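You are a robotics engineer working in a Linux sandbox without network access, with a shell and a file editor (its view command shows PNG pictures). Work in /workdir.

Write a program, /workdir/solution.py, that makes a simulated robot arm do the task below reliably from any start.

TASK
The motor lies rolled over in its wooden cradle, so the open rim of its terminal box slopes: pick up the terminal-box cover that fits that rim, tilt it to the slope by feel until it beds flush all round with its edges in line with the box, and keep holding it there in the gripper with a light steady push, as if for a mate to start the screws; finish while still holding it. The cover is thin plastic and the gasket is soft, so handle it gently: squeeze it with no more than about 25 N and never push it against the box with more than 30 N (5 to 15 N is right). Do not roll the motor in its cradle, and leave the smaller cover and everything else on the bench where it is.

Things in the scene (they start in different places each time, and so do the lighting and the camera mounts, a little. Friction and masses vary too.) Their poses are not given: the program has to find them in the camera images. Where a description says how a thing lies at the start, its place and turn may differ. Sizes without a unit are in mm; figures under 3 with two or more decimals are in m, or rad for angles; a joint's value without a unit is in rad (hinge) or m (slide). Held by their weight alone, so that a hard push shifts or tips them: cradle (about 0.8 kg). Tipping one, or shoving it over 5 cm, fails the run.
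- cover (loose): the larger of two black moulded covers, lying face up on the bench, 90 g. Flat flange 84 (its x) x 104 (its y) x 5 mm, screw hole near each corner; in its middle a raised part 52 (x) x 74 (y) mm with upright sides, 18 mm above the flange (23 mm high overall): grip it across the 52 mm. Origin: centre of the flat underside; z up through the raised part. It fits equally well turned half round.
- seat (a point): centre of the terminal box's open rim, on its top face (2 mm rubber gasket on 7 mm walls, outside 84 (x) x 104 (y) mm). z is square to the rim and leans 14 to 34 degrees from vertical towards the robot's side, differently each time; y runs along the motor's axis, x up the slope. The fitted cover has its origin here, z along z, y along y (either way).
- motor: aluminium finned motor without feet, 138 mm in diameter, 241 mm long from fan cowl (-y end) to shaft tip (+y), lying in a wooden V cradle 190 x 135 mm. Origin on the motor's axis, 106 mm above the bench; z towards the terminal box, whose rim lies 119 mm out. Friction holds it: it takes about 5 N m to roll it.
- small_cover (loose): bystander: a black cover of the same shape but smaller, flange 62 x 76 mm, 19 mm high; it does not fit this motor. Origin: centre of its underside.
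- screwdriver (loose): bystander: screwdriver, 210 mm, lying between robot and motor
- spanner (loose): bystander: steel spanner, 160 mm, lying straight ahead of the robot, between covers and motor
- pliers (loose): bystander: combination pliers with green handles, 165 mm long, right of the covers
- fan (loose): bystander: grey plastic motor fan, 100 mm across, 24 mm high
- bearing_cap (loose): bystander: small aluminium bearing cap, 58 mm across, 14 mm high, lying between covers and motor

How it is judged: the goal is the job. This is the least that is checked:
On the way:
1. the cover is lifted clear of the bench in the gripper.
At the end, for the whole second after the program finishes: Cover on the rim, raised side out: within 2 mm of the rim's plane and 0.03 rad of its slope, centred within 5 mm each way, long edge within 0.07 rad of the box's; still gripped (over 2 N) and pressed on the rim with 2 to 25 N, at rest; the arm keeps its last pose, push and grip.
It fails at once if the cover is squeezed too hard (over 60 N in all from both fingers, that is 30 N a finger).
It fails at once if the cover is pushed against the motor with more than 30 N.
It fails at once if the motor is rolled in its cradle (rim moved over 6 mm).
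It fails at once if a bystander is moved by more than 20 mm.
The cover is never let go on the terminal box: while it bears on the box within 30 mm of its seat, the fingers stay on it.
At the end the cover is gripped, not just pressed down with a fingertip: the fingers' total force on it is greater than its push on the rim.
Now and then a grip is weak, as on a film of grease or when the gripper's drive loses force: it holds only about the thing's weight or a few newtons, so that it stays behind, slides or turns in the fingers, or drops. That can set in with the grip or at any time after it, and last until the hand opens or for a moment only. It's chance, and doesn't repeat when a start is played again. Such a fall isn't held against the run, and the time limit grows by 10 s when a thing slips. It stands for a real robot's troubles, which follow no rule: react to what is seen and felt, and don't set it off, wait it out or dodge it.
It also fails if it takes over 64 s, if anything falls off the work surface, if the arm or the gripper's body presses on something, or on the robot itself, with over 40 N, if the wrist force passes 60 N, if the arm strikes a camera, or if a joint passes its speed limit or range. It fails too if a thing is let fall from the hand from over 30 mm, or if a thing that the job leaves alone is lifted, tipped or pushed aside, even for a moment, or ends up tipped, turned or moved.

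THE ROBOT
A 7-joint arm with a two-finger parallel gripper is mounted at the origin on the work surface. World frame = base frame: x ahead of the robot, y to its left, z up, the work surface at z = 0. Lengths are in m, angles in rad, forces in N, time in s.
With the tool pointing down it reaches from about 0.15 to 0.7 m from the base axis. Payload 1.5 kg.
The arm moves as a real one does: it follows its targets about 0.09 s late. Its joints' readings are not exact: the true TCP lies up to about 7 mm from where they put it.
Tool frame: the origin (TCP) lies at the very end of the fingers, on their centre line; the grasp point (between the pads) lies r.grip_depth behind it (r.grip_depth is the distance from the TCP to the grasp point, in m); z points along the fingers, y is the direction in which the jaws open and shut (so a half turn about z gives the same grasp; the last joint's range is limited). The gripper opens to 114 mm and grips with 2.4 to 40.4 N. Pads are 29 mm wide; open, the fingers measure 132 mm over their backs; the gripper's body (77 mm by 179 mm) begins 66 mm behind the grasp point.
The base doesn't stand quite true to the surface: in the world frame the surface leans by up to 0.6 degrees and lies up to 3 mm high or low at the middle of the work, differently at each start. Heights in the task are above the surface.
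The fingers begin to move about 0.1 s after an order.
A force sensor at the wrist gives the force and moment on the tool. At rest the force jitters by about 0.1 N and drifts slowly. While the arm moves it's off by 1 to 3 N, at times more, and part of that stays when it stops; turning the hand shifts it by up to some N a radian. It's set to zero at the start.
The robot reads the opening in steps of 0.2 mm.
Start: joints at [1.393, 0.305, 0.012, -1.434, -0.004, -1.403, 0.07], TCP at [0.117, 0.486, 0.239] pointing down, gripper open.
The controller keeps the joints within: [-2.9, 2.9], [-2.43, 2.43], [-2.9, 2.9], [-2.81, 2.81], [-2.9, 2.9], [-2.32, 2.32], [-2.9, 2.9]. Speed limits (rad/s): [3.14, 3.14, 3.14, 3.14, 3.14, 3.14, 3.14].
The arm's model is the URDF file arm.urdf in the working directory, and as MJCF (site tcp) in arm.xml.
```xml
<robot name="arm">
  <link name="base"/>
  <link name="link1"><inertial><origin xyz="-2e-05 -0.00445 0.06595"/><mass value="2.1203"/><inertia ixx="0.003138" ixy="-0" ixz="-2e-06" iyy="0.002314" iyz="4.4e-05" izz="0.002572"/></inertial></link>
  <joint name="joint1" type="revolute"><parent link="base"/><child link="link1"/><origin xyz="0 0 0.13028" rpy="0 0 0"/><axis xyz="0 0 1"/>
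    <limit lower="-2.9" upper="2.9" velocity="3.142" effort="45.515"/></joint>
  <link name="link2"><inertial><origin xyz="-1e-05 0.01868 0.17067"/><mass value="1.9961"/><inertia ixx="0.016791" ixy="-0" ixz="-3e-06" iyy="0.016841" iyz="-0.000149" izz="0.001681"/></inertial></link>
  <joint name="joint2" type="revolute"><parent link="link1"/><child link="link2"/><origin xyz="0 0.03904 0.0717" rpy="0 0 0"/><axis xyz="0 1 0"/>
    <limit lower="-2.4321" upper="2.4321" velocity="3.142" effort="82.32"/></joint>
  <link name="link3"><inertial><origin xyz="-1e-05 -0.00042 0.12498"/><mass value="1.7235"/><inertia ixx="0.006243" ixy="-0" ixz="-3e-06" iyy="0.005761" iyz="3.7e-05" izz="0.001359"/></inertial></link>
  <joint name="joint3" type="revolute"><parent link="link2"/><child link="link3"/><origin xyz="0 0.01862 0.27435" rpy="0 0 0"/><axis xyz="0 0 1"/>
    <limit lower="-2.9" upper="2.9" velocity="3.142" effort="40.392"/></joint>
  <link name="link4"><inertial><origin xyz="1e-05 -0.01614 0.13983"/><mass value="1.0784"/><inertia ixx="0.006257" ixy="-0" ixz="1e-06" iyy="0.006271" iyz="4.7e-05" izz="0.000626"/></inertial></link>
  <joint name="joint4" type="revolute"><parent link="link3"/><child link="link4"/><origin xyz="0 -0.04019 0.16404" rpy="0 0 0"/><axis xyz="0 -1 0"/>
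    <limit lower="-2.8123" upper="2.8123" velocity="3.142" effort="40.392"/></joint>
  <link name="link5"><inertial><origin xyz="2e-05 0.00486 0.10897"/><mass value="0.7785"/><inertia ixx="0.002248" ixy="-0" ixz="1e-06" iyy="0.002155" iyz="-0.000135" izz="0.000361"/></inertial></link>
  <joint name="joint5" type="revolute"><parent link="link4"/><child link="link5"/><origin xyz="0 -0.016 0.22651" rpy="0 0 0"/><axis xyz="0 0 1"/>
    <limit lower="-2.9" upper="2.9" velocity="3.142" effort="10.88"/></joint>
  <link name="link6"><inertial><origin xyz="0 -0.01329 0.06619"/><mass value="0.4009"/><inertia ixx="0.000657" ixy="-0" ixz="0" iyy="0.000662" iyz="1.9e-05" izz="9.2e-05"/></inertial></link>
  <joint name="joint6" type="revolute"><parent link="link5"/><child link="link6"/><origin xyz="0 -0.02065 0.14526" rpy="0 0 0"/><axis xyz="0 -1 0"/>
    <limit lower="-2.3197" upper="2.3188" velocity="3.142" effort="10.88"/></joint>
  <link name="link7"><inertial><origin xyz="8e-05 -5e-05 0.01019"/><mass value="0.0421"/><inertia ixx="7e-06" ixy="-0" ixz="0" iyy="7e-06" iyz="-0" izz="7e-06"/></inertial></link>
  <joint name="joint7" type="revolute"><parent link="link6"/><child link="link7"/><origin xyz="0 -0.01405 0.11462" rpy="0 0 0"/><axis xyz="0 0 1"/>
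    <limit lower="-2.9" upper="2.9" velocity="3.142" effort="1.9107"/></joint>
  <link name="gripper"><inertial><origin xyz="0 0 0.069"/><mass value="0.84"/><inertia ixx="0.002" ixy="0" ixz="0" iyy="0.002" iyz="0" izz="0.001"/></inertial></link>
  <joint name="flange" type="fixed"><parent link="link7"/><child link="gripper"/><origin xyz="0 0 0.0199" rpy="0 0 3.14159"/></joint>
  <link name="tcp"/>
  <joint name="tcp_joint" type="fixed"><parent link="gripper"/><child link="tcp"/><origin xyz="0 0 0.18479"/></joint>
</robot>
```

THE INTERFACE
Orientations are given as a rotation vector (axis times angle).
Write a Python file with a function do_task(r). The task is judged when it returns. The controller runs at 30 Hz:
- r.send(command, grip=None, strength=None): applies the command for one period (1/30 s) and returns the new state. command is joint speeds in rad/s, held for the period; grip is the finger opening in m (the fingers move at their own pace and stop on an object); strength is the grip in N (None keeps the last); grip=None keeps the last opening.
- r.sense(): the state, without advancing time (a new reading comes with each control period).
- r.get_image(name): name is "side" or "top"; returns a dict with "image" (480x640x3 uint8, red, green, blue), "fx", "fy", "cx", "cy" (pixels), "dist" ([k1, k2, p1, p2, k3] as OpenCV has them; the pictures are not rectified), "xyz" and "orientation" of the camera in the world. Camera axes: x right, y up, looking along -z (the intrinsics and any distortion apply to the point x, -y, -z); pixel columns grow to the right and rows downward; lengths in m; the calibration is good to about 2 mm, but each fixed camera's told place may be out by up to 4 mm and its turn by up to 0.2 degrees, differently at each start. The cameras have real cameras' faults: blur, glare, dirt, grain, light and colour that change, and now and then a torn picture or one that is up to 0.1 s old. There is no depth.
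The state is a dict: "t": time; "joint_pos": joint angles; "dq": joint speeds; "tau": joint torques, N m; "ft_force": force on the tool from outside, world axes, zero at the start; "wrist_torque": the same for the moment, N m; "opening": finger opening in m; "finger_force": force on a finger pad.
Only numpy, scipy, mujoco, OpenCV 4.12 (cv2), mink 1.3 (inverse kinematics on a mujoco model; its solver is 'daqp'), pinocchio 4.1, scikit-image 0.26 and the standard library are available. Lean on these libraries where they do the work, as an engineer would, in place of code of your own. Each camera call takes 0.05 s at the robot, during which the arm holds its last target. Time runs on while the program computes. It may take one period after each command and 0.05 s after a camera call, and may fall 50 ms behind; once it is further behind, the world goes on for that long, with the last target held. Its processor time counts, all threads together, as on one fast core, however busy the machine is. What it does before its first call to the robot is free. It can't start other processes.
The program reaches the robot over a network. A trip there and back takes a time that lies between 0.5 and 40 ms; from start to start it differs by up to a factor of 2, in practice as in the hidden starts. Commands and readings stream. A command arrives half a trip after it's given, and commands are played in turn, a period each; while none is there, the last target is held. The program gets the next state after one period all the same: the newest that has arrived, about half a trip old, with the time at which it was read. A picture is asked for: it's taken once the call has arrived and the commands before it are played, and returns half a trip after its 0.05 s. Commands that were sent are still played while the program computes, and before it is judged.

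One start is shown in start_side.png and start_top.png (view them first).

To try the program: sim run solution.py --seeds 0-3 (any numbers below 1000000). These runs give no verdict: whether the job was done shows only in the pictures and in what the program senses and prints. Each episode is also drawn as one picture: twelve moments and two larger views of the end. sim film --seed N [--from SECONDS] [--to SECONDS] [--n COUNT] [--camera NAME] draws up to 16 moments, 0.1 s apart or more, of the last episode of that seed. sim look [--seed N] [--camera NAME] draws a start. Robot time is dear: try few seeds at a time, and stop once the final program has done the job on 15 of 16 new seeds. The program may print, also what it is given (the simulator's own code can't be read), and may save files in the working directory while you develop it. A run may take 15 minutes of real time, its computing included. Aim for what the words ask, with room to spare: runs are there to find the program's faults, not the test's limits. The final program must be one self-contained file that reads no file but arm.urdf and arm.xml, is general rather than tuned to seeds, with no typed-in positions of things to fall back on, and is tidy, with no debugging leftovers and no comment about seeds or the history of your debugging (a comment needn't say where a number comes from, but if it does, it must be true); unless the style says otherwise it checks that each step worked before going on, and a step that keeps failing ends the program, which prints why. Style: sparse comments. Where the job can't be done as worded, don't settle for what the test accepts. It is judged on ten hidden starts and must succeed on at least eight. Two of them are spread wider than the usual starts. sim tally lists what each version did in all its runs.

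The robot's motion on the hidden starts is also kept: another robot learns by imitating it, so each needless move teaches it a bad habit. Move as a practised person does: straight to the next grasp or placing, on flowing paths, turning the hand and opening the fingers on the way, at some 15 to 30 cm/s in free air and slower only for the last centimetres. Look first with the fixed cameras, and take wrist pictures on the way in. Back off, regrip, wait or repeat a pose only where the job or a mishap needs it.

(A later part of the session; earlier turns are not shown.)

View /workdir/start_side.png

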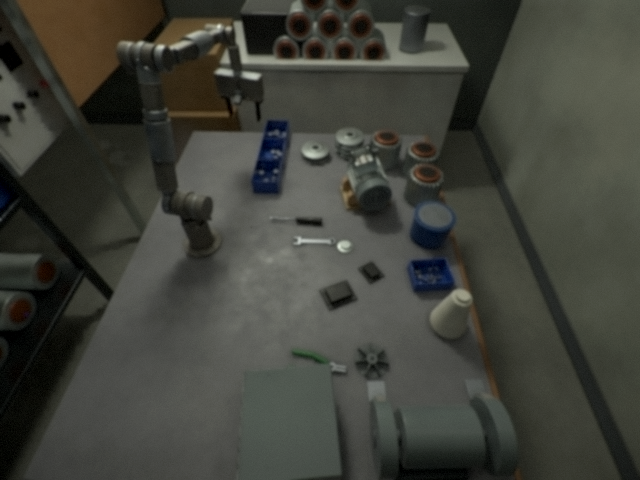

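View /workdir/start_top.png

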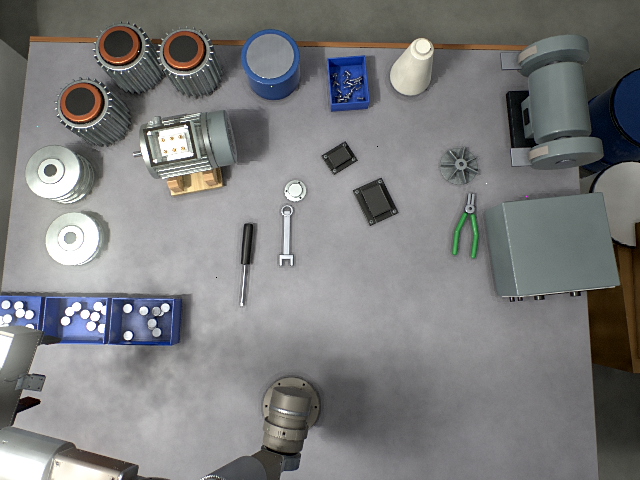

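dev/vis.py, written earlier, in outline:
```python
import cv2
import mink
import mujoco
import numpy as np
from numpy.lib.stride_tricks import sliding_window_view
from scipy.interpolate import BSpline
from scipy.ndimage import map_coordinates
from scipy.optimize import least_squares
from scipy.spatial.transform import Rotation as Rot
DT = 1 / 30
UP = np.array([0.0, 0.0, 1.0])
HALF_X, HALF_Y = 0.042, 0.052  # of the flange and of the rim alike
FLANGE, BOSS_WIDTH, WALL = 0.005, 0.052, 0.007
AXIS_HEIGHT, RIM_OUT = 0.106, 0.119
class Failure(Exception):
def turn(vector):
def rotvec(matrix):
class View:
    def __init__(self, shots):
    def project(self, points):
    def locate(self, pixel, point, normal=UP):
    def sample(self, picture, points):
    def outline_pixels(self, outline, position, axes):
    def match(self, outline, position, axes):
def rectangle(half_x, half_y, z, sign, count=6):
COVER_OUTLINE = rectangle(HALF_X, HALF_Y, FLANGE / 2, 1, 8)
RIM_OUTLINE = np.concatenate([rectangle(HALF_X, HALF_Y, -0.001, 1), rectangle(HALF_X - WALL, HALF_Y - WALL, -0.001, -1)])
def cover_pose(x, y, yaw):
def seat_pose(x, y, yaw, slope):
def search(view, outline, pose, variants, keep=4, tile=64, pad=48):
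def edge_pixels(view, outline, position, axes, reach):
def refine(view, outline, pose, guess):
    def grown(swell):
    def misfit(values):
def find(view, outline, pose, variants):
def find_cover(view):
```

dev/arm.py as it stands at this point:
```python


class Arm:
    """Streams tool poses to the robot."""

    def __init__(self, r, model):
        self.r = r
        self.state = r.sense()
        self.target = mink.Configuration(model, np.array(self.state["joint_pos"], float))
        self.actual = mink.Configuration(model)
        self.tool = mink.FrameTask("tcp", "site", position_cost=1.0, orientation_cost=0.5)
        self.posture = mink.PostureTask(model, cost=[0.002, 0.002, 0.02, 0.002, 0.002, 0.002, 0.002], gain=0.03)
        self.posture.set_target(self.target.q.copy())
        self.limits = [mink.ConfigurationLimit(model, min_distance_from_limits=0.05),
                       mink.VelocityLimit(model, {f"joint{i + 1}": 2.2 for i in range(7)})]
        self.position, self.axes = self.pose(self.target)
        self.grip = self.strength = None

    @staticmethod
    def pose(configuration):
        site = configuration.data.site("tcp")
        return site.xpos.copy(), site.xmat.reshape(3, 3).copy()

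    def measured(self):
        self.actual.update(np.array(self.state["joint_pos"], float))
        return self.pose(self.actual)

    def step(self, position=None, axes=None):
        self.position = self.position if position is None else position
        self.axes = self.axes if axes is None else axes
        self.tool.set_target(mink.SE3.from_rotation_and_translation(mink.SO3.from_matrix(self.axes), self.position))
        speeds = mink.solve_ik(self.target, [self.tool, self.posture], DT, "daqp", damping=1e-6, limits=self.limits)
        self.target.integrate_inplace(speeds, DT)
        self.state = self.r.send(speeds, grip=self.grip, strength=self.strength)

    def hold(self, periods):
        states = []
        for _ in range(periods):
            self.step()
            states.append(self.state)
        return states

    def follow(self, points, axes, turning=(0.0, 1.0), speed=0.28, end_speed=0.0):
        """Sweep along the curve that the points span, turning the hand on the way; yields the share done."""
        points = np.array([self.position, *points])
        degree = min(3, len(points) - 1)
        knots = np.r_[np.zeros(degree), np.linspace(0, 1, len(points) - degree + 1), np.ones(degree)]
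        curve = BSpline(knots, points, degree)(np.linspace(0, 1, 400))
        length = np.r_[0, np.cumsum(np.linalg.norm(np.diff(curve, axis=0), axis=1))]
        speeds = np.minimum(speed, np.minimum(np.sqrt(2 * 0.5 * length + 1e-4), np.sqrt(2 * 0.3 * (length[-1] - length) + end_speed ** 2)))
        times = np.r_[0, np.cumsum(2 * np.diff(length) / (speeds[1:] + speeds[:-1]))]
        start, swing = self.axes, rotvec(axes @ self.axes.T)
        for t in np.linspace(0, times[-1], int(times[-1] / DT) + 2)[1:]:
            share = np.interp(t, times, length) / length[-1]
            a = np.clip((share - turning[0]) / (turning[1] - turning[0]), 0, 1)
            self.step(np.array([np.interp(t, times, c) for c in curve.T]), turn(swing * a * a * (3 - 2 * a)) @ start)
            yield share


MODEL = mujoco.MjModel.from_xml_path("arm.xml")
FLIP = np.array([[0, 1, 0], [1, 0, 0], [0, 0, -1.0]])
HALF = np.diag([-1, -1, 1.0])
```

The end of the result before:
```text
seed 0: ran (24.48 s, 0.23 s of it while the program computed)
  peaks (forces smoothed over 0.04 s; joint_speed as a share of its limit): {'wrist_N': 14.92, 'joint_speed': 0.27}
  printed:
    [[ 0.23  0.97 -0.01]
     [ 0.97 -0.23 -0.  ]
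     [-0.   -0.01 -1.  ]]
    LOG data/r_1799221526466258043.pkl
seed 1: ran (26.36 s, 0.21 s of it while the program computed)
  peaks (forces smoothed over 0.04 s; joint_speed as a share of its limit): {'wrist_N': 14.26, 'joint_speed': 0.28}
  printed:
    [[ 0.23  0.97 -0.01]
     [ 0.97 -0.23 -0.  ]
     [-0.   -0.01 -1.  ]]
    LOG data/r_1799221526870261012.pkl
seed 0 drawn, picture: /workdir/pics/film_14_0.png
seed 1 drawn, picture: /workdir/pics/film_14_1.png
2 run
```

```bash
cd /workdir; python -c "import matplotlib" ; cat > dev/plot.py <<'E'
import sys,pickle; sys.path.insert(0,'dev')
from vis import *
M=mujoco.MjModel.from_xml_path('arm.xml'); C=mink.Configuration(M)
def fk(q):
    C.update(q); s=C.data.site('tcp'); return s.xpos.copy(),s.xmat.reshape(3,3).copy()
def load(f):
    L,ims,N=pickle.load(open(f,'rb'))
    D={k:np.array([l[k] for l in L]) for k in L[0] if k not in('stack','grip')}
    P=[fk(q) for q in D['joint_pos']]; D['pm']=np.array([p[0] for p in P]); D['Rm']=np.array([p[1] for p in P]); D['stack']=[l['stack'] for l in L]
    return D,ims,N
def panel(t,Y,name,W=1600,H=190):
    Y=np.array(Y,float).reshape(len(t),-1); im=np.full((H,W,3),255,np.uint8); lo,hi=Y.min(),Y.max()+1e-9
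    st=10**np.floor(np.log10((hi-lo)/2.5)); st*= 5 if (hi-lo)/st>15 else 2 if (hi-lo)/st>8 else 1
    X=lambda t_:((t_-t[0])/(t[-1]-t[0])*(W-60)+55); Z=lambda y:(H-10-(y-lo)/(hi-lo)*(H-20))
    for g in np.arange(np.ceil(lo/st)*st,hi,st):
        cv2.line(im,(50,int(Z(g))),(W,int(Z(g))),(220,)*3); cv2.putText(im,'%.3g'%round(g,6),(0,int(Z(g))+4),0,.4,(0,0,0))
    for g in np.arange(np.ceil(t[0]),t[-1]):
        cv2.line(im,(int(X(g)),0),(int(X(g)),H),(220,)*3); cv2.putText(im,'%d'%g,(int(X(g)),H-2),0,.4,(0,0,0))
    for y,c in zip(Y.T,[(0,0,255),(0,160,0),(255,0,0),(0,160,200),(200,0,200),(150,150,0),(0,0,0)]):
        cv2.polylines(im,[np.c_[X(t),Z(y)].astype(np.int32)],False,c,1,cv2.LINE_AA)
    cv2.putText(im,name,(60,14),0,.5,(0,0,0)); return im
if __name__=='__main__':
    D,ims,N=load(sys.argv[1]); t=D['t']; a,b=map(float,sys.argv[2:4]) if len(sys.argv)>2 else (0,99); m=(t>a)&(t<b); sR=N['sR']
    ps=[('F seat',D['ft_force']@sR),('M seat',D['wrist_torque']@sR),('pos err mm (meas-cmd) seat',np.clip((D['pm']-D['p'])@sR*1e3,-6,6)),('pos seat mm',np.clip((D['pm']-N['sp'])@sR*1e3,-40,40)),
     ('rot seat, meas & cmd',np.clip([np.r_[rotvec(sR.T@R@D['R'][-1].T@sR),rotvec(sR.T@Rc@D['R'][-1].T@sR)[:2]] for R,Rc in zip(D['Rm'],D['R'])],-.08,.08)),('open, ff',np.c_[D['opening']*1e3,D['finger_force']]),('z, speed cm',np.c_[D['pm'][:,2]*100,np.linalg.norm(np.gradient(D['p'],axis=0),axis=1)*3000])]
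    cv2.imwrite('dev/P.png',np.vstack([panel(t[m],np.array(y)[m],n) for n,y in ps]))
E
python dev/plot.py data/r_1799221526466258043.pkl; cp dev/P.png dev/P0.png;  python dev/plot.py data/r_1799221526870261012.pkl
```

View /workdir/pics/film_14_0.png

View /workdir/dev/P0.png

View /workdir/dev/P.png

```text
Traceback (most recent call last):
  File "<string>", line 1, in <module>
    import matplotlib
ModuleNotFoundError: No module named 'matplotlib'
```

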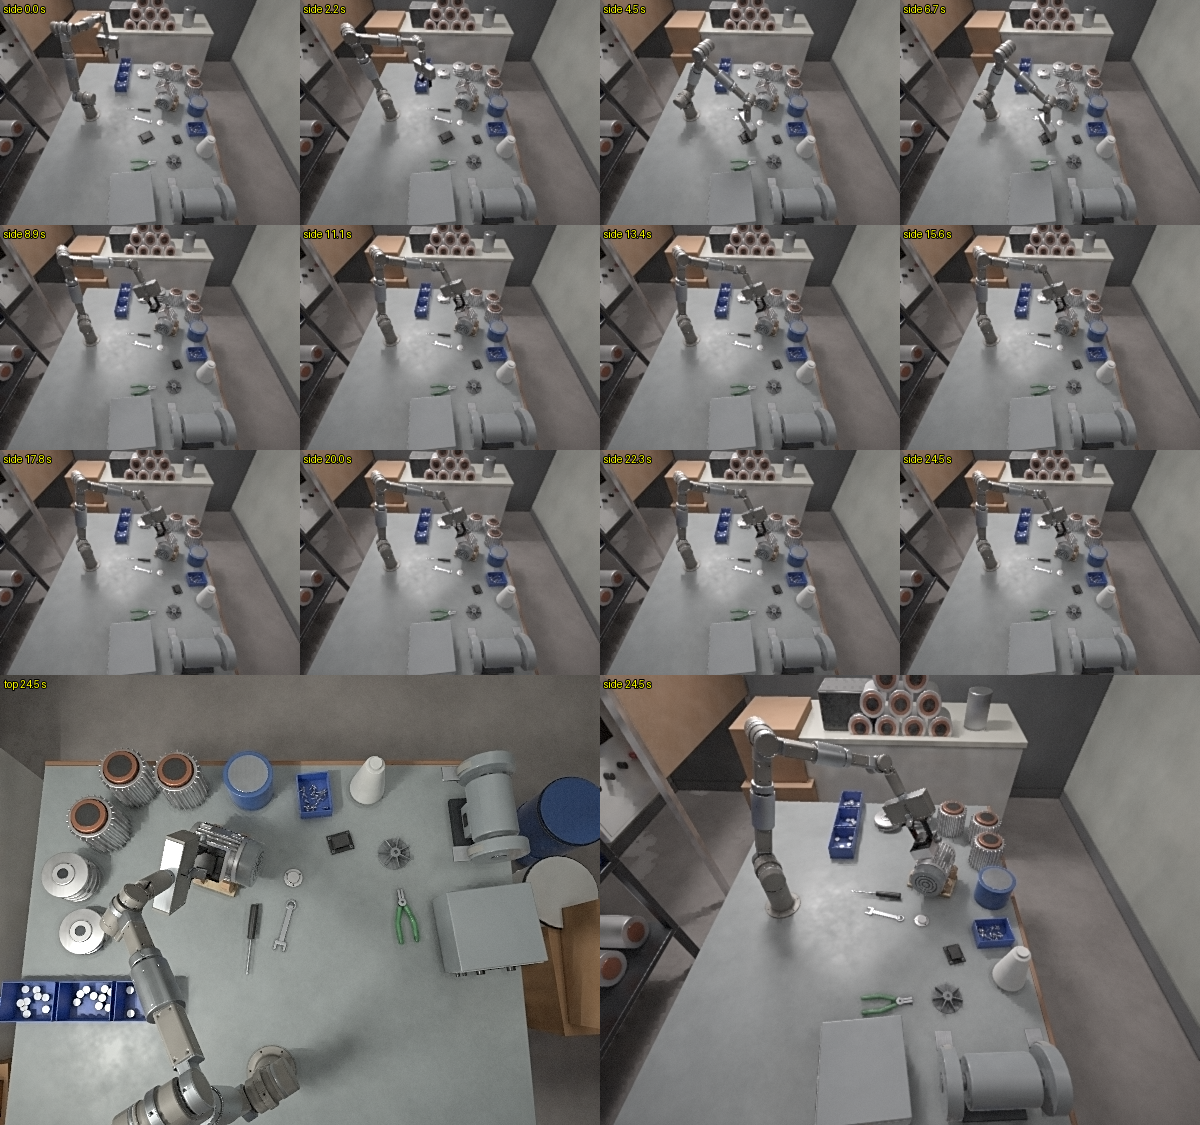

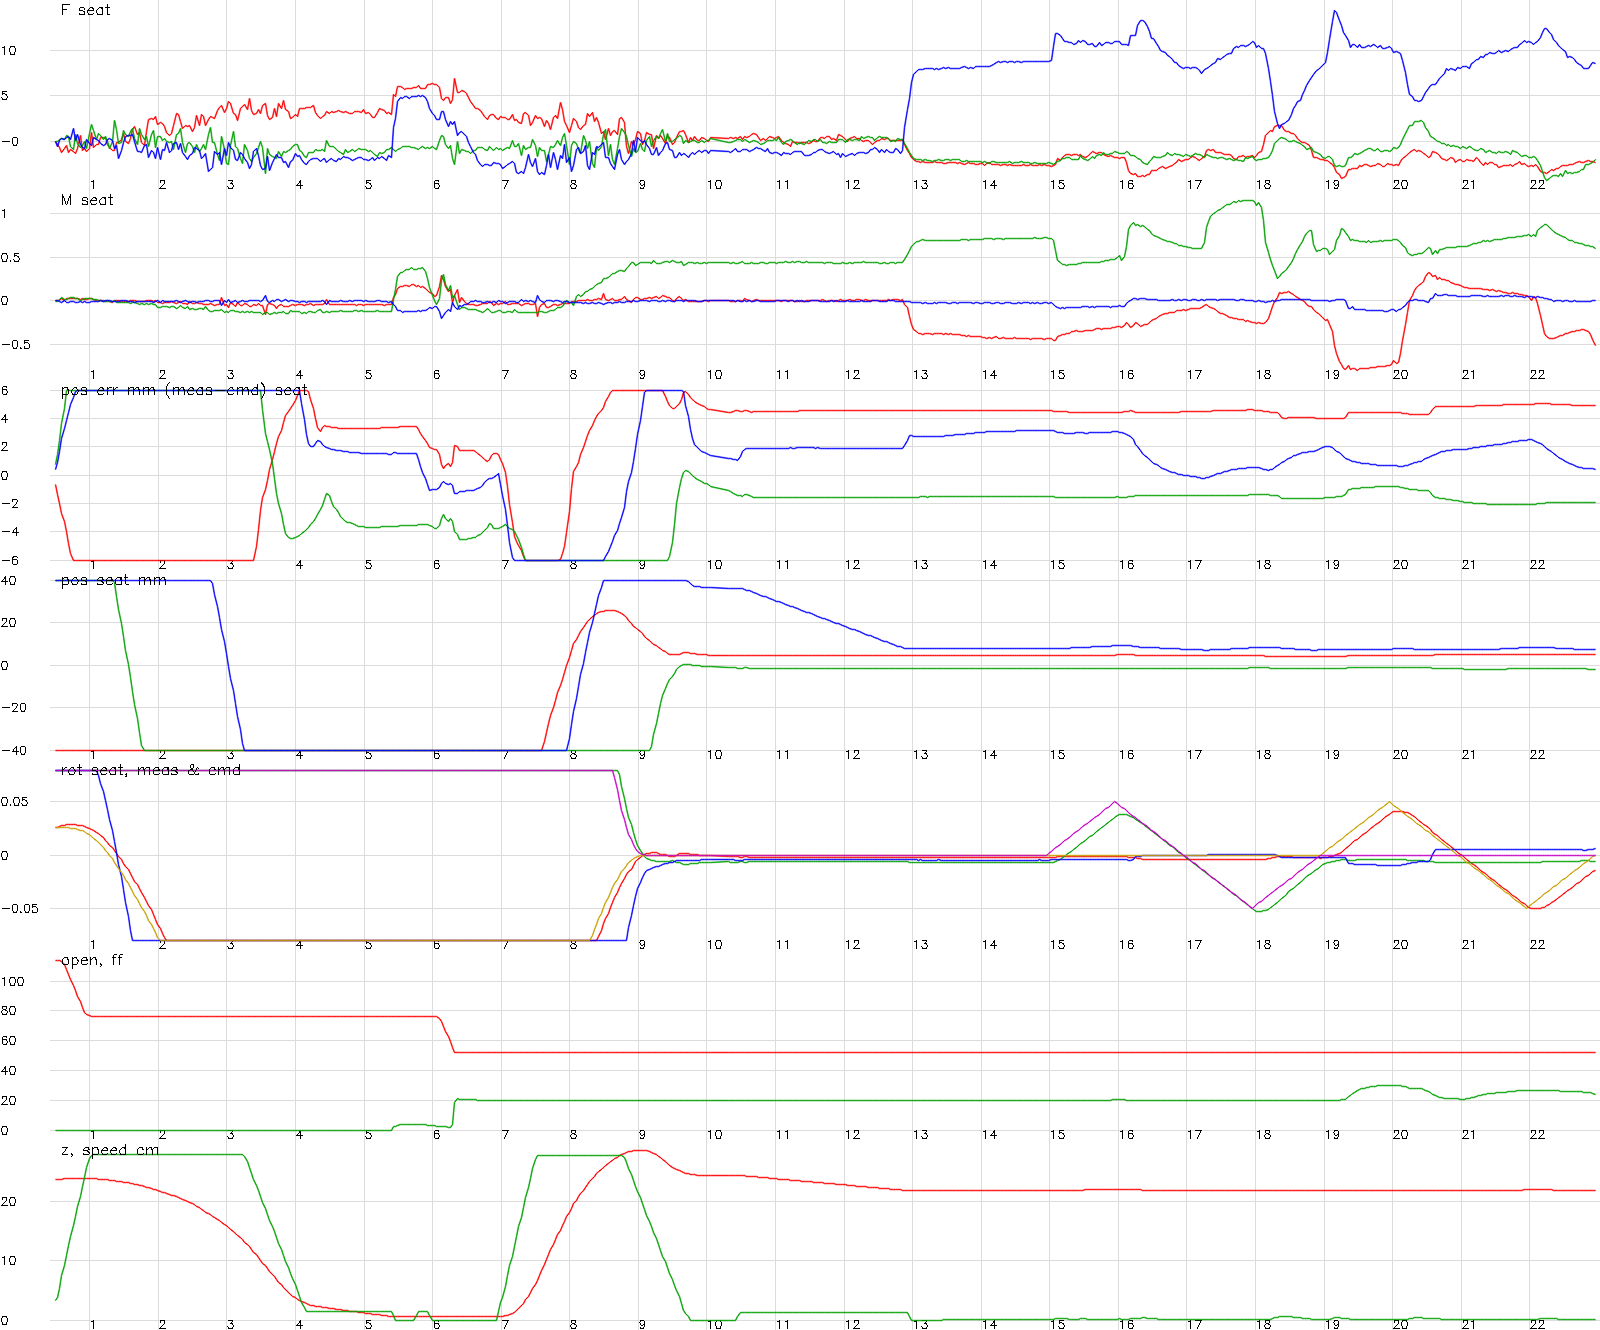

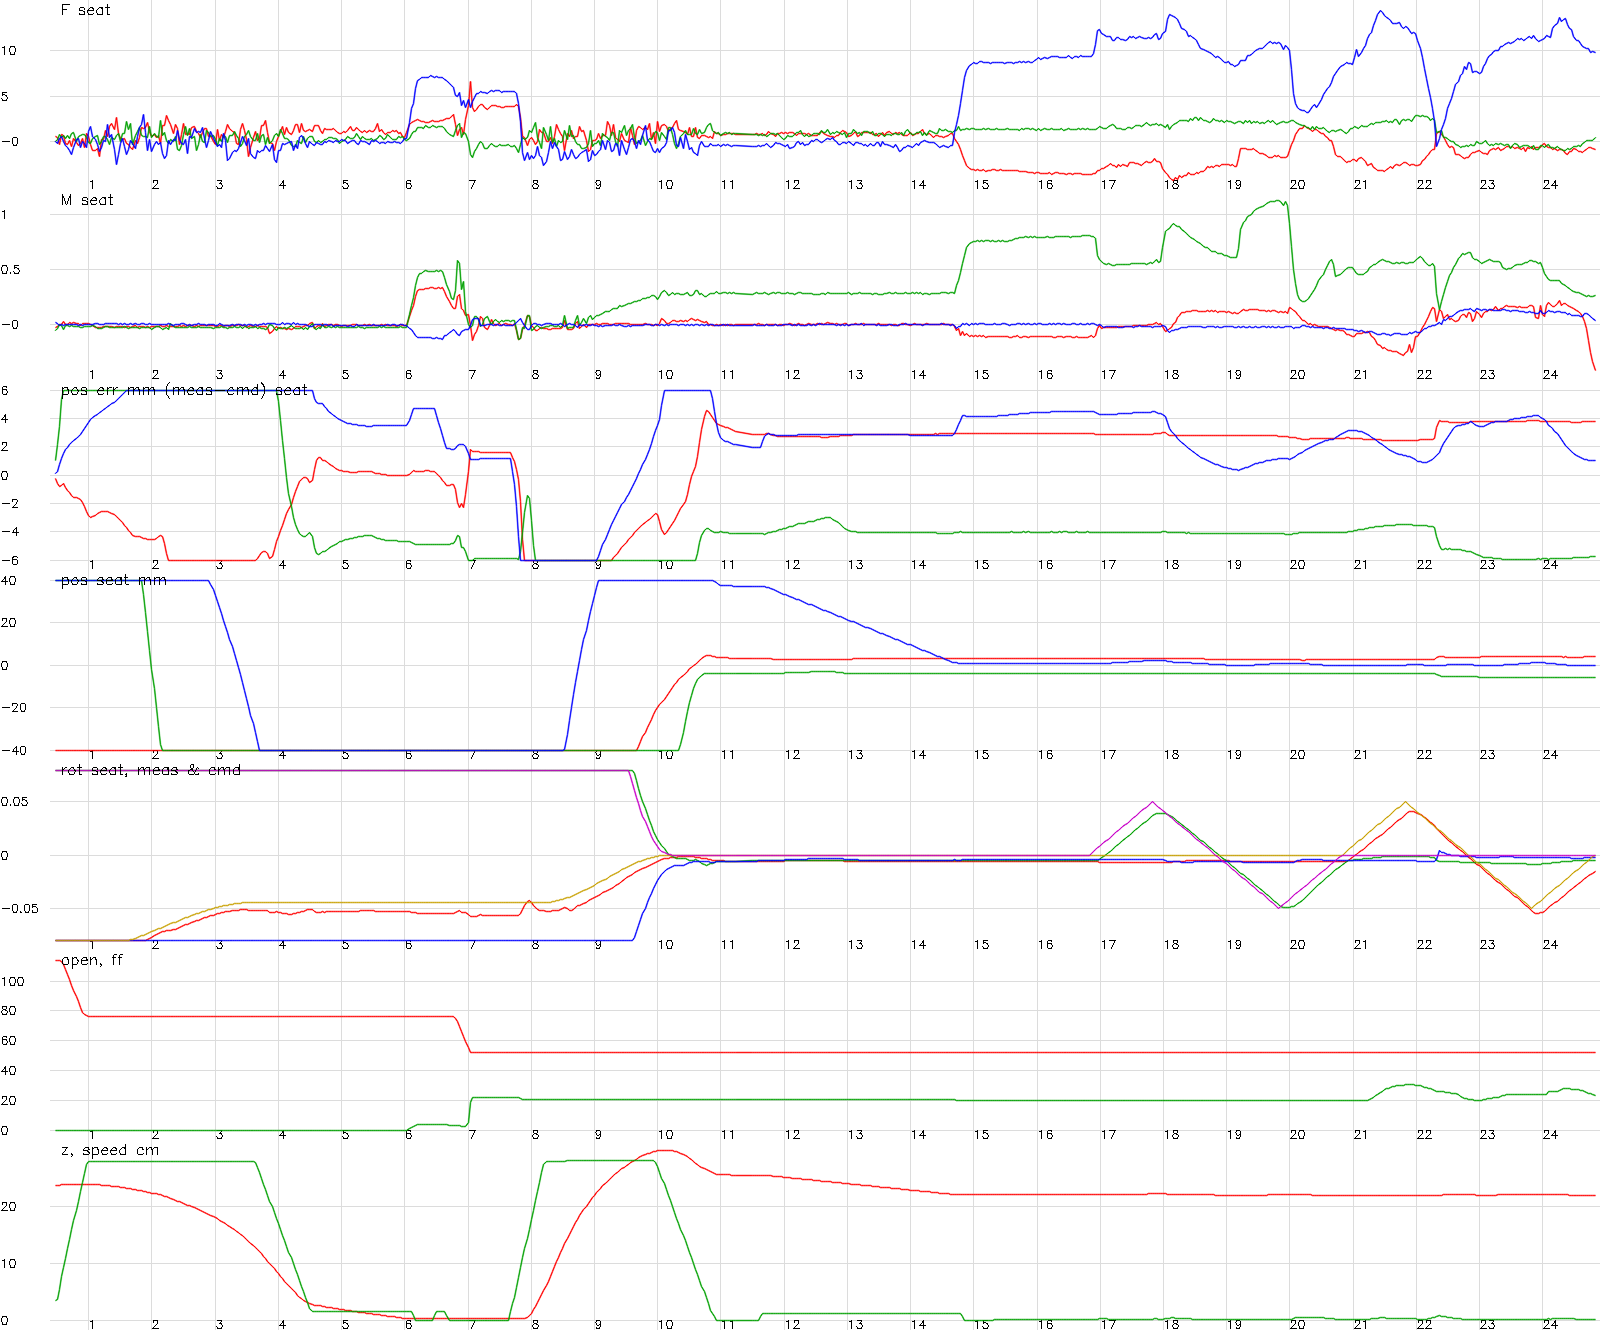

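```bash
cd /workdir; mv data/r_1799221526466258043.pkl data/p0.pkl; mv data/r_1799221526870261012.pkl data/p1.pkl; cat > dev/a.py <<'E'
import sys; sys.path.insert(0,'dev')
from plot import *
T=[];PP=[]
for f in ('p0','p1'):
    D,ims,N=load(f'data/{f}.pkl'); t=D['t']; sR=N['sR']
    tops=[i for i in ims if i[1]=='top']
    row=[]
    for g in (tops[:4],tops[4:7],tops[7:]):
        v=View([i[2] for i in g]); u=v.project(N['sp']).astype(int)
        im=np.mean([i[2]['image'] for i in g],0); im=((im/255)**.7*255).astype(np.uint8)
        row.append(cv2.resize(im[u[1]-45:u[1]+45,u[0]-45:u[0]+45],None,fx=7,fy=7,interpolation=cv2.INTER_CUBIC))
    T.append(np.hstack(row))
    PP.append(panel(t,np.clip(D['joint_pos']-D['qt']+D['qt'][0]-D['cmd'][0]/30-np.array([1.393, 0.305, 0.012, -1.434, -0.004, -1.403, 0.07]),-.012,.012),'q-qt',H=300))
    k=tops[4][0]; F=(D['ft_force']-D['ft_force'][k+5:k+40].mean(0))@sR; Mo=(D['wrist_torque']-D['wrist_torque'][k+5:k+40].mean(0))@sR
    m=F[:,2]>4; m[:k]=False
    for Lz in (0.15,0.19):
        PP.append(panel(t[m],np.c_[-(Mo[:,1]+Lz*F[:,0])/F[:,2],(Mo[:,0]-Lz*F[:,1])/F[:,2]][m]*1e3,'cop %g'%Lz,H=250))
    print(D['qt'][[0,170,-1]].round(2))
cv2.imwrite('dev/T.png',np.vstack(T)[...,::-1]); cv2.imwrite('dev/P.png',np.vstack(PP))
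E
python dev/a.py
```

View /workdir/dev/T.png

View /workdir/dev/P.png

```text
[[ 1.39  0.3   0.01 -1.44  0.   -1.4   0.07]
 [-0.35  0.55  0.01 -1.77 -0.   -0.83 -0.86]
 [ 0.55  0.28  0.01 -1.69 -0.52 -0.9  -0.39]]
[[ 1.39  0.3   0.01 -1.44  0.   -1.4   0.07]
 [-0.33  0.86  0.02 -1.18 -0.01 -1.1  -1.93]
 [ 0.55  0.44  0.01 -1.36 -0.1  -1.03 -1.28]]
```

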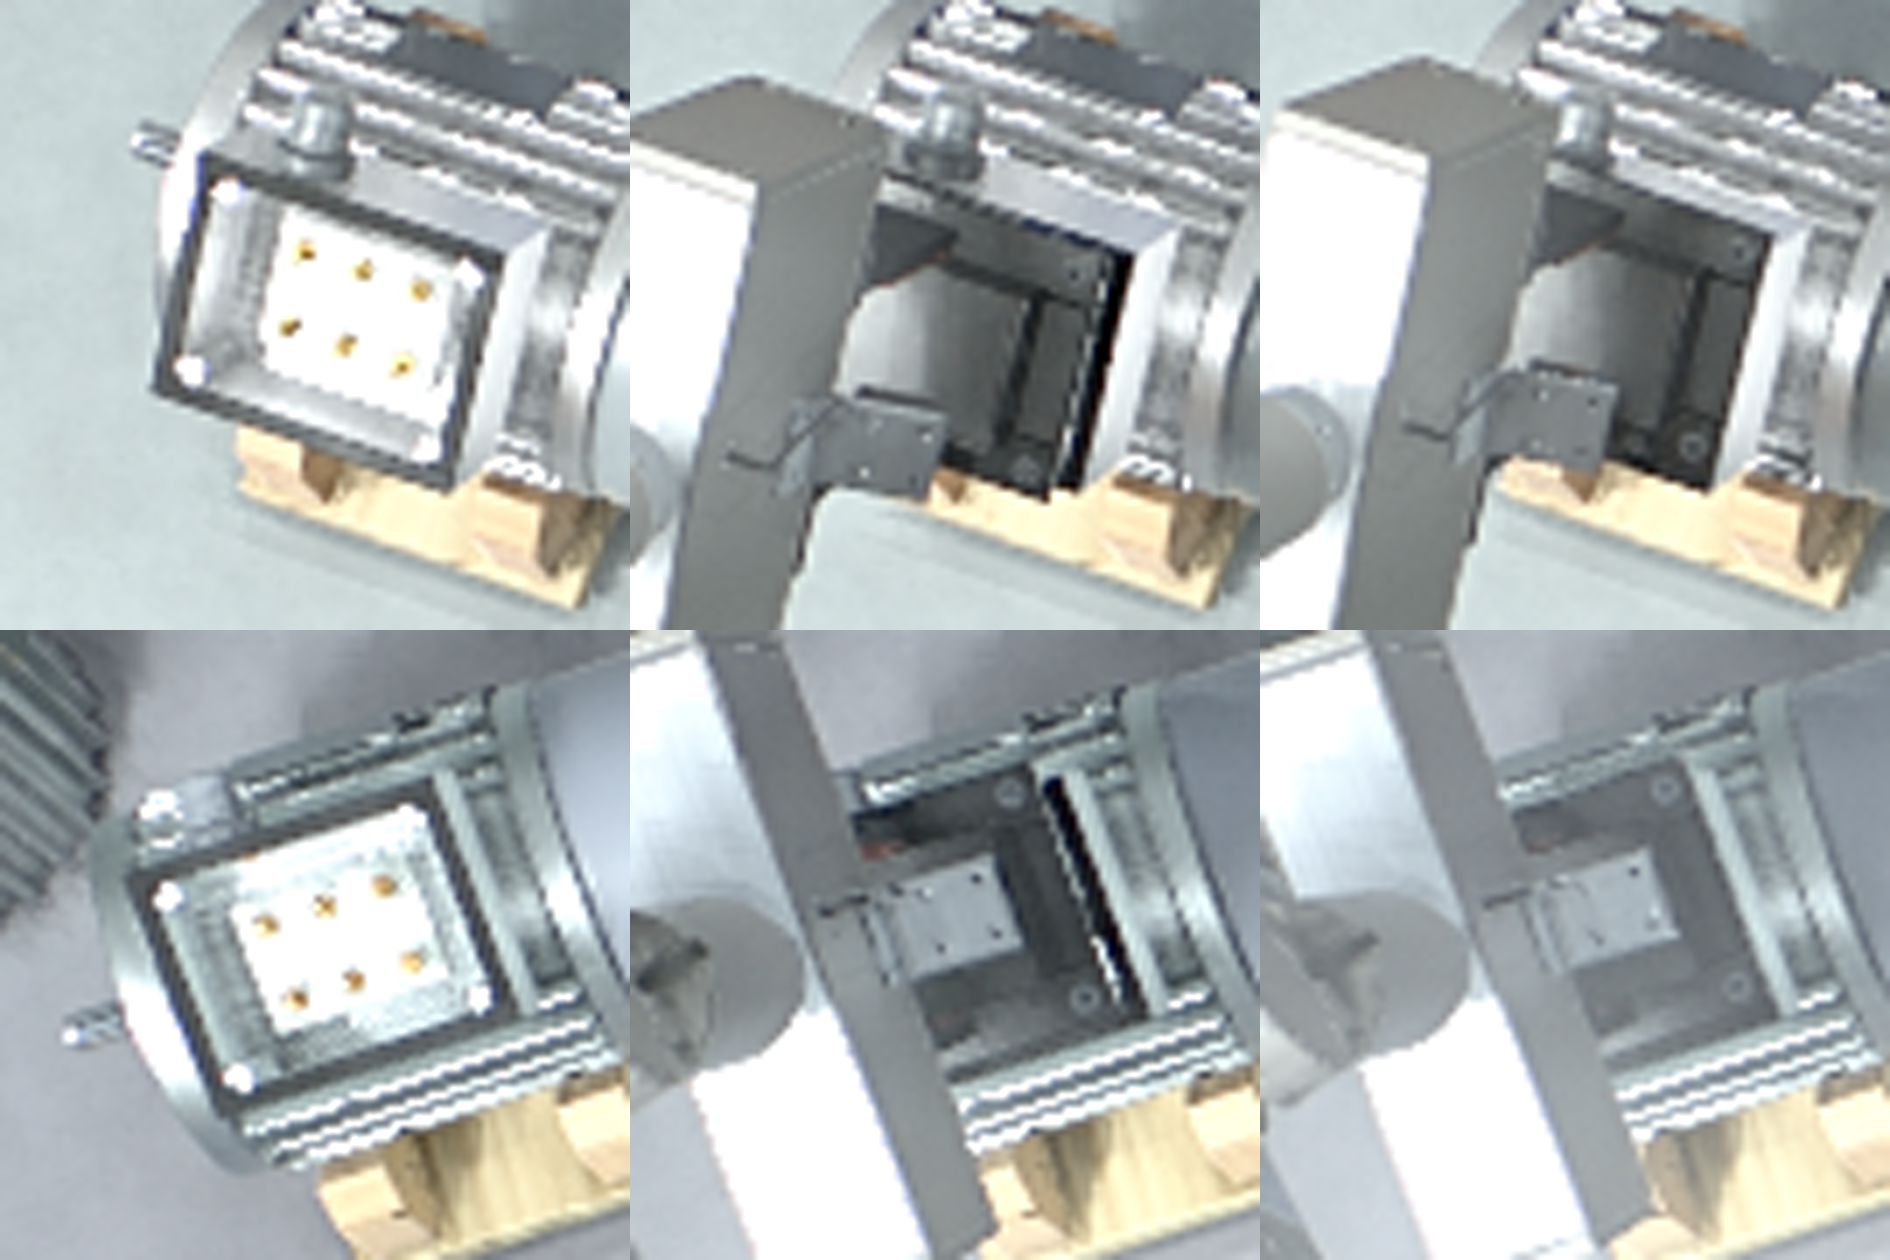

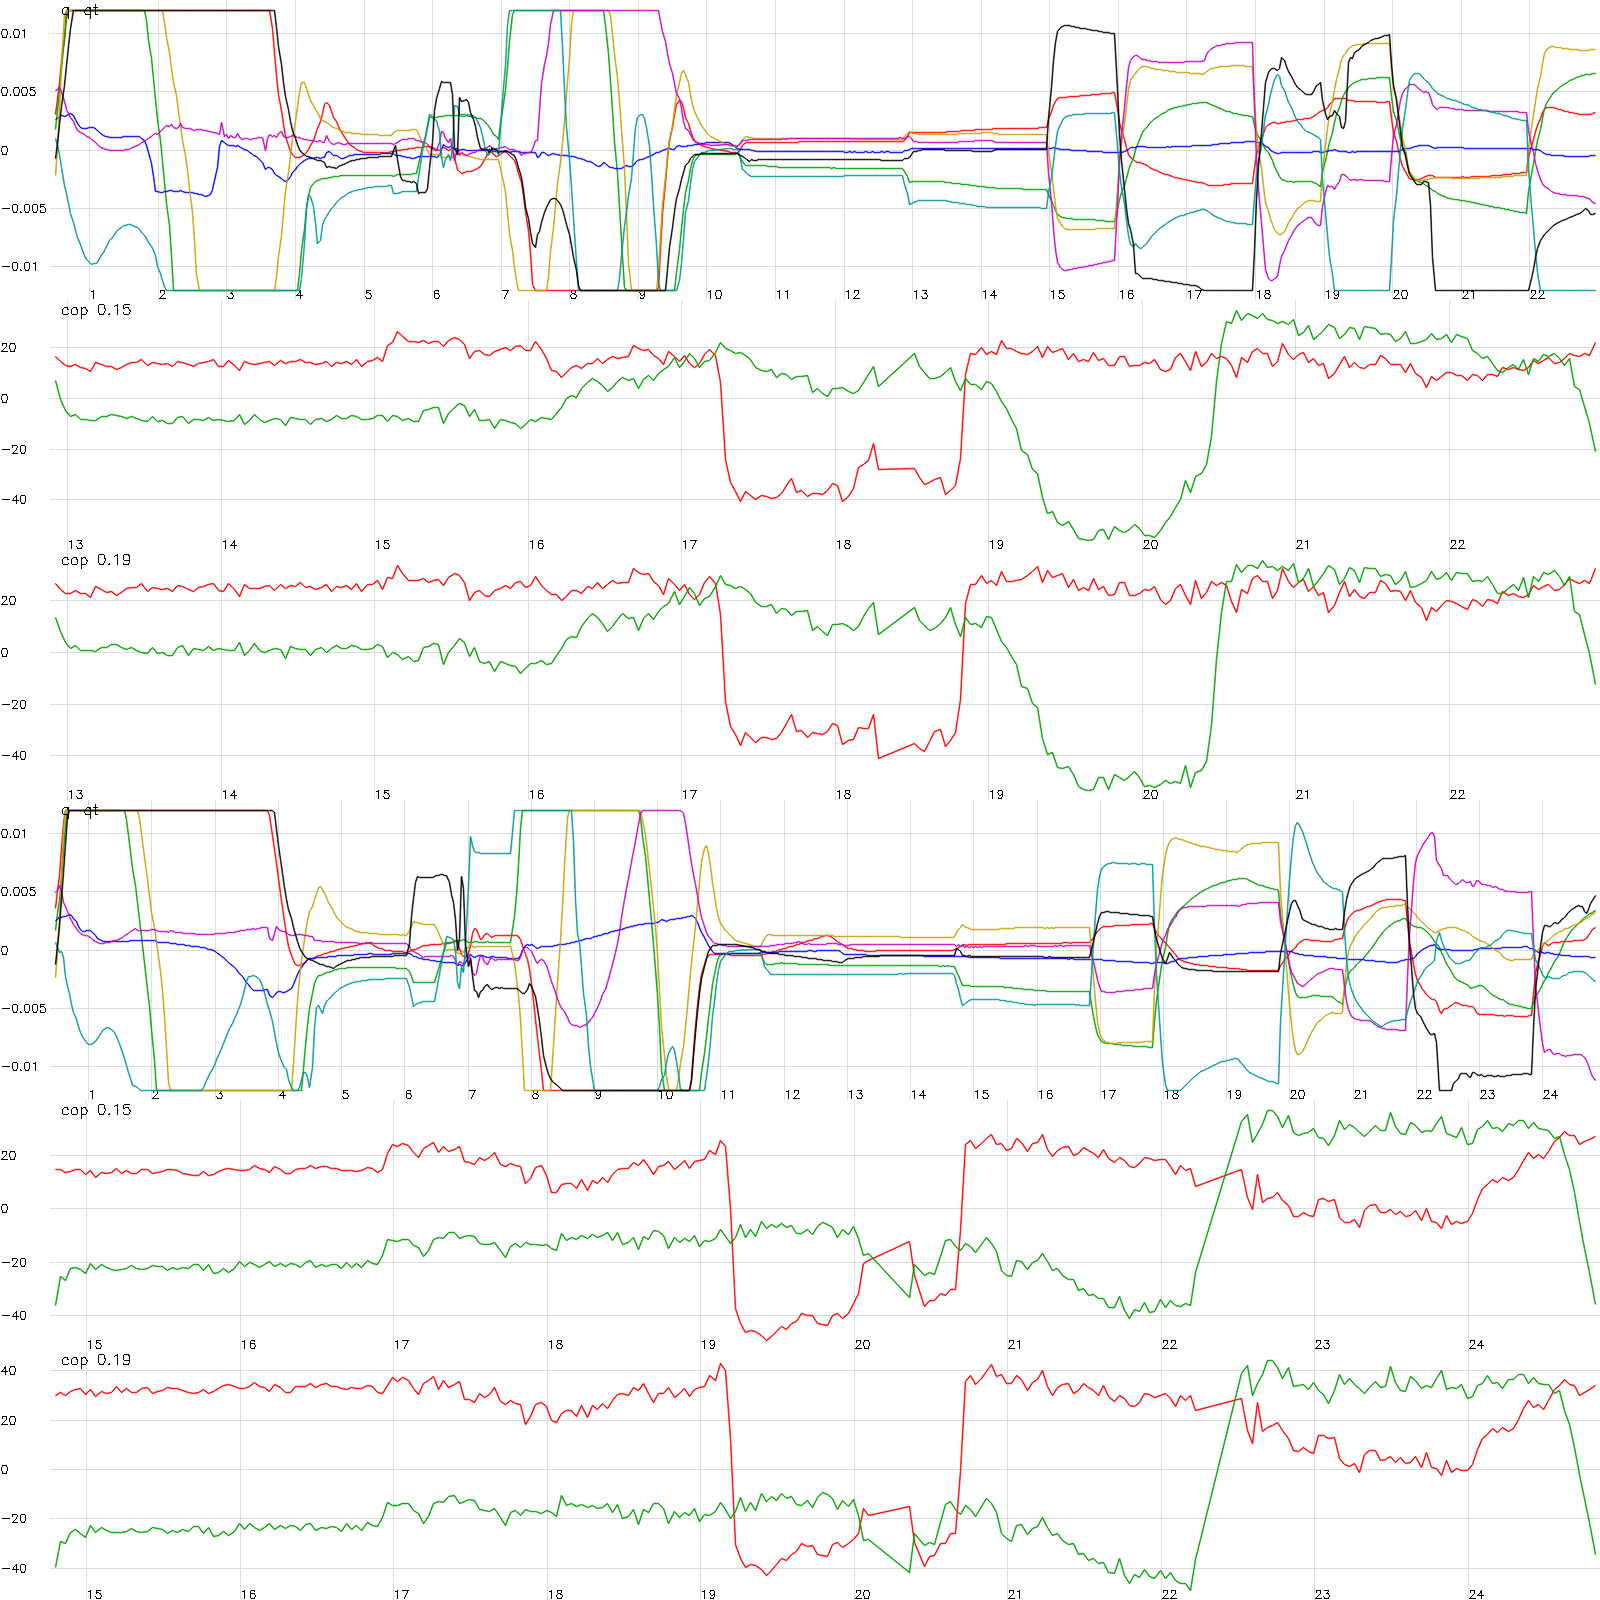

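```bash
cd /workdir; sed -i 's/np.array(self.state\["joint_pos"\], float))\n        self.actual = //; s/self.target = mink.Configuration(model, np.array(self.state\["joint_pos"\], float))/self.target = mink.Configuration(model, np.array([1.393, 0.305, 0.012, -1.434, -0.004, -1.403, 0.07]))/' dev/arm.py
cat > dev/proto.py <<'E'

def wrench(s): return np.r_[s['ft_force'],s['wrist_torque']]
def do_task(r):
    v=View([r.get_image('top') for _ in range(4)])
    cp,cR=cover_pose(*find_cover(v)[1]); sv=find_seat(v)[1]; sp,sR=seat_pose(*sv)
    REC.notes.update(cp=cp,cR=cR,sp=sp,sR=sR,sv=sv)
    a=Arm(r,MODEL)
    G=min([cR@FLIP,cR@HALF@FLIP],key=lambda R:np.linalg.norm(rotvec(R@a.axes.T)))
    a.grip=0.076; a.strength=16
    h=a.position[2]
    for _ in a.follow([(a.position+cp)/2*[1,1,0]+h*UP,cp+0.16*UP,cp+0.07*UP,cp+0.02*UP],G,(0,0.85),end_speed=0.025): pass
    for i in range(50):
        a.step(a.position-0.025*DT*UP)
        if a.state['finger_force']>0.7: break
    z=a.measured()[0][2]; print('touch',z)
    for zz in np.linspace(a.position[2],z+0.003,5)[1:]: a.step(np.r_[a.position[:2],zz])
    a.grip=0.04
    a.hold(14); gap=a.measured()[0][2]-z; print('gap',gap,a.state['opening'],a.state['finger_force'])
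    REC.notes.update(gap=gap,z=z)
    S=min([sR@FLIP,sR@HALF@FLIP],key=lambda R:np.linalg.norm(rotvec(R@a.axes.T)))
    n=sR[:,2]; base=sp+n*(0.005+gap); hov=base+sR@[0,-0.075,0.04]
    p=a.position
    for _ in a.follow([p+0.15*UP,(p+hov)/2*[1,1,0]+(hov[2]+0.03)*UP,hov+sR@[0,-.04,.02],hov],S,(0.1,0.9)): pass
    for nxt in ([0,-0.045,0.03],[0,0,0.04],None):
        a.hold(6)
        for _ in range(4): r.get_image('top')
        if nxt:
            for _ in a.follow([base+sR@nxt],S): pass
    for _ in a.follow([base+n*0.014],S,end_speed=0.015): pass
    W=[]
    for i in range(120):
        a.step(a.position-0.015*DT*n); W.append(wrench(a.state))
        if i>5 and (W[-1]-np.median(W[-14:-3],0))[:3]@n>2.5: break
    w0=np.median(W[-16:-4],0); print('contact',(a.measured()[0]-base)@sR*1e3)
    REC.notes.update(w0=w0,k0=len(REC.log))
    w=wrench(a.state)-w0; sense=np.zeros(2); crossed=np.zeros(2,int); calm=0; tilt=np.zeros(2)
    for i in range(150):
        w+=0.6*(wrench(a.state)-w0-w)
        f,m=w[:3]@sR,w[3:]@sR; L=0.19+gap
        cop=np.array([-(m[1]+L*f[0]),m[0]-L*f[1]])/max(f[2],3)
        rate=np.zeros(2)
        if f[2]>4.5:
            sense=np.where(sense==0,np.sign(cop),sense)
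            flip=cop*sense<-0.003
            crossed+=flip; sense[flip]*=-1
            rate=np.where(crossed==0,0.04*sense*np.clip(abs(cop)/0.025,0.4,1),np.where((abs(cop)>0.015),0.6*cop/np.maximum(crossed,1),0))
        calm=calm+1 if crossed.all() and not rate.any() and abs(f[2]-9)<2 else 0
        if calm>8: break
        Wm=turn(sR@[rate[1]*DT,-rate[0]*DT,0]); c=a.position+sR@[*np.clip(cop,-.04,.04),-0.005-gap]; tilt+=rate*DT
        a.step(c+Wm@(a.position-c)-n*DT*np.clip(0.001*(9-f[2]),-.012,.008),Wm@a.axes)
    print('bed',i,crossed,cop.round(3),f.round(1),tilt.round(3))
    a.hold(15)
E
cat dev/vis.py dev/arm.py dev/proto.py dev/log.py > dev/p.py
cat > dev/run.sh <<'E'
#!/bin/bash
# usage: run.sh prog seeds tag
sim run $1 --seeds $2 | tee /tmp/out.txt | grep -v "LOG\|drawn"
awk '/^seed [0-9]+:/{s=$2; sub(":","",s)} /LOG/{print $2, "data/'$3'" s ".pkl"}' /tmp/out.txt | while read a b; do mv $a $b; done
E
chmod +x dev/run.sh; dev/run.sh dev/p.py 2,3,6,8,9,11 q
```

```text
seed 2: ran (17.18 s, 0.24 s of it while the program computed)
  peaks (forces smoothed over 0.04 s; joint_speed as a share of its limit): {'wrist_N': 12.51, 'joint_speed': 0.29}
  printed:
    touch 0.001580725979663744
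    gap -3.5138882409940786e-05 0.052002 16.25725851568859
    contact [-0.00936942  0.35983136  4.23234032]
    bed 72 [2 3] [-0.013  0.007] [-1.2 -0.1  9.8] [-0.025 -0.005]
seed 3: ran (16.18 s, 0.26 s of it while the program computed)
  peaks (forces smoothed over 0.04 s; joint_speed as a share of its limit): {'wrist_N': 12.06, 'joint_speed': 0.71}
  printed:
    touch 7.549298644130009e-05
    gap 0.0016703396932297998 0.052002 15.997702181339264
    contact [ 0.13946784 -0.01788609 -3.41823221]
    bed 62 [2 1] [-0.002  0.012] [ 0.8 -0.8  9.3] [-0.004 -0.005]
seed 6: ran (18.17 s, 0.26 s of it while the program computed)
  peaks (forces smoothed over 0.04 s; joint_speed as a share of its limit): {'wrist_N': 13.01, 'joint_speed': 0.71}
  printed:
    touch 0.0035221983317088312
    gap 0.0001794894232350075 0.052002 18.27989389923914
    contact [ 0.01449907  2.16820908 -0.45708102]
    bed 83 [4 2] [-0.008 -0.002] [-2.  -0.   9.3] [-0.002 -0.01 ]
seed 8: ran (16.25 s, 0.25 s of it while the program computed)
  peaks (forces smoothed over 0.04 s; joint_speed as a share of its limit): {'wrist_N': 14.17, 'joint_speed': 0.37}
  printed:
    touch 0.003070564216820032
    gap 0.000870102379943144 0.052002 15.982912480831146
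    contact [ 0.1857844  -0.12292492 -1.51644656]
    bed 66 [2 1] [-0.012  0.011] [-1.3 -0.6  8.9] [-0.009 -0.008]
seed 9: ran (16.25 s, 0.21 s of it while the program computed)
  peaks (forces smoothed over 0.04 s; joint_speed as a share of its limit): {'wrist_N': 17.44, 'joint_speed': 0.5}
  printed:
    touch 0.00194364682062112
    gap -0.00016246014725759816 0.052002 15.99731753798551
    contact [ 0.00750112  0.30365993 -1.0318504 ]
    bed 42 [2 1] [0.002 0.012] [-1.6 -2.   8.9] [0.009 0.004]
seed 11: ran (18.89 s, 0.2 s of it while the program computed)
  peaks (forces smoothed over 0.04 s; joint_speed as a share of its limit): {'wrist_N': 13.32, 'joint_speed': 0.28}
  printed:
    touch 0.0010928216030229587
    gap -7.808469786776961e-05 0.052002 17.249318265676266
    contact [ 0.04106916  0.13409468 -6.01314403]
    bed 91 [2 1] [-0.005  0.014] [ 0.2 -1.1  9. ] [-0.023 -0.012]
6 run
```

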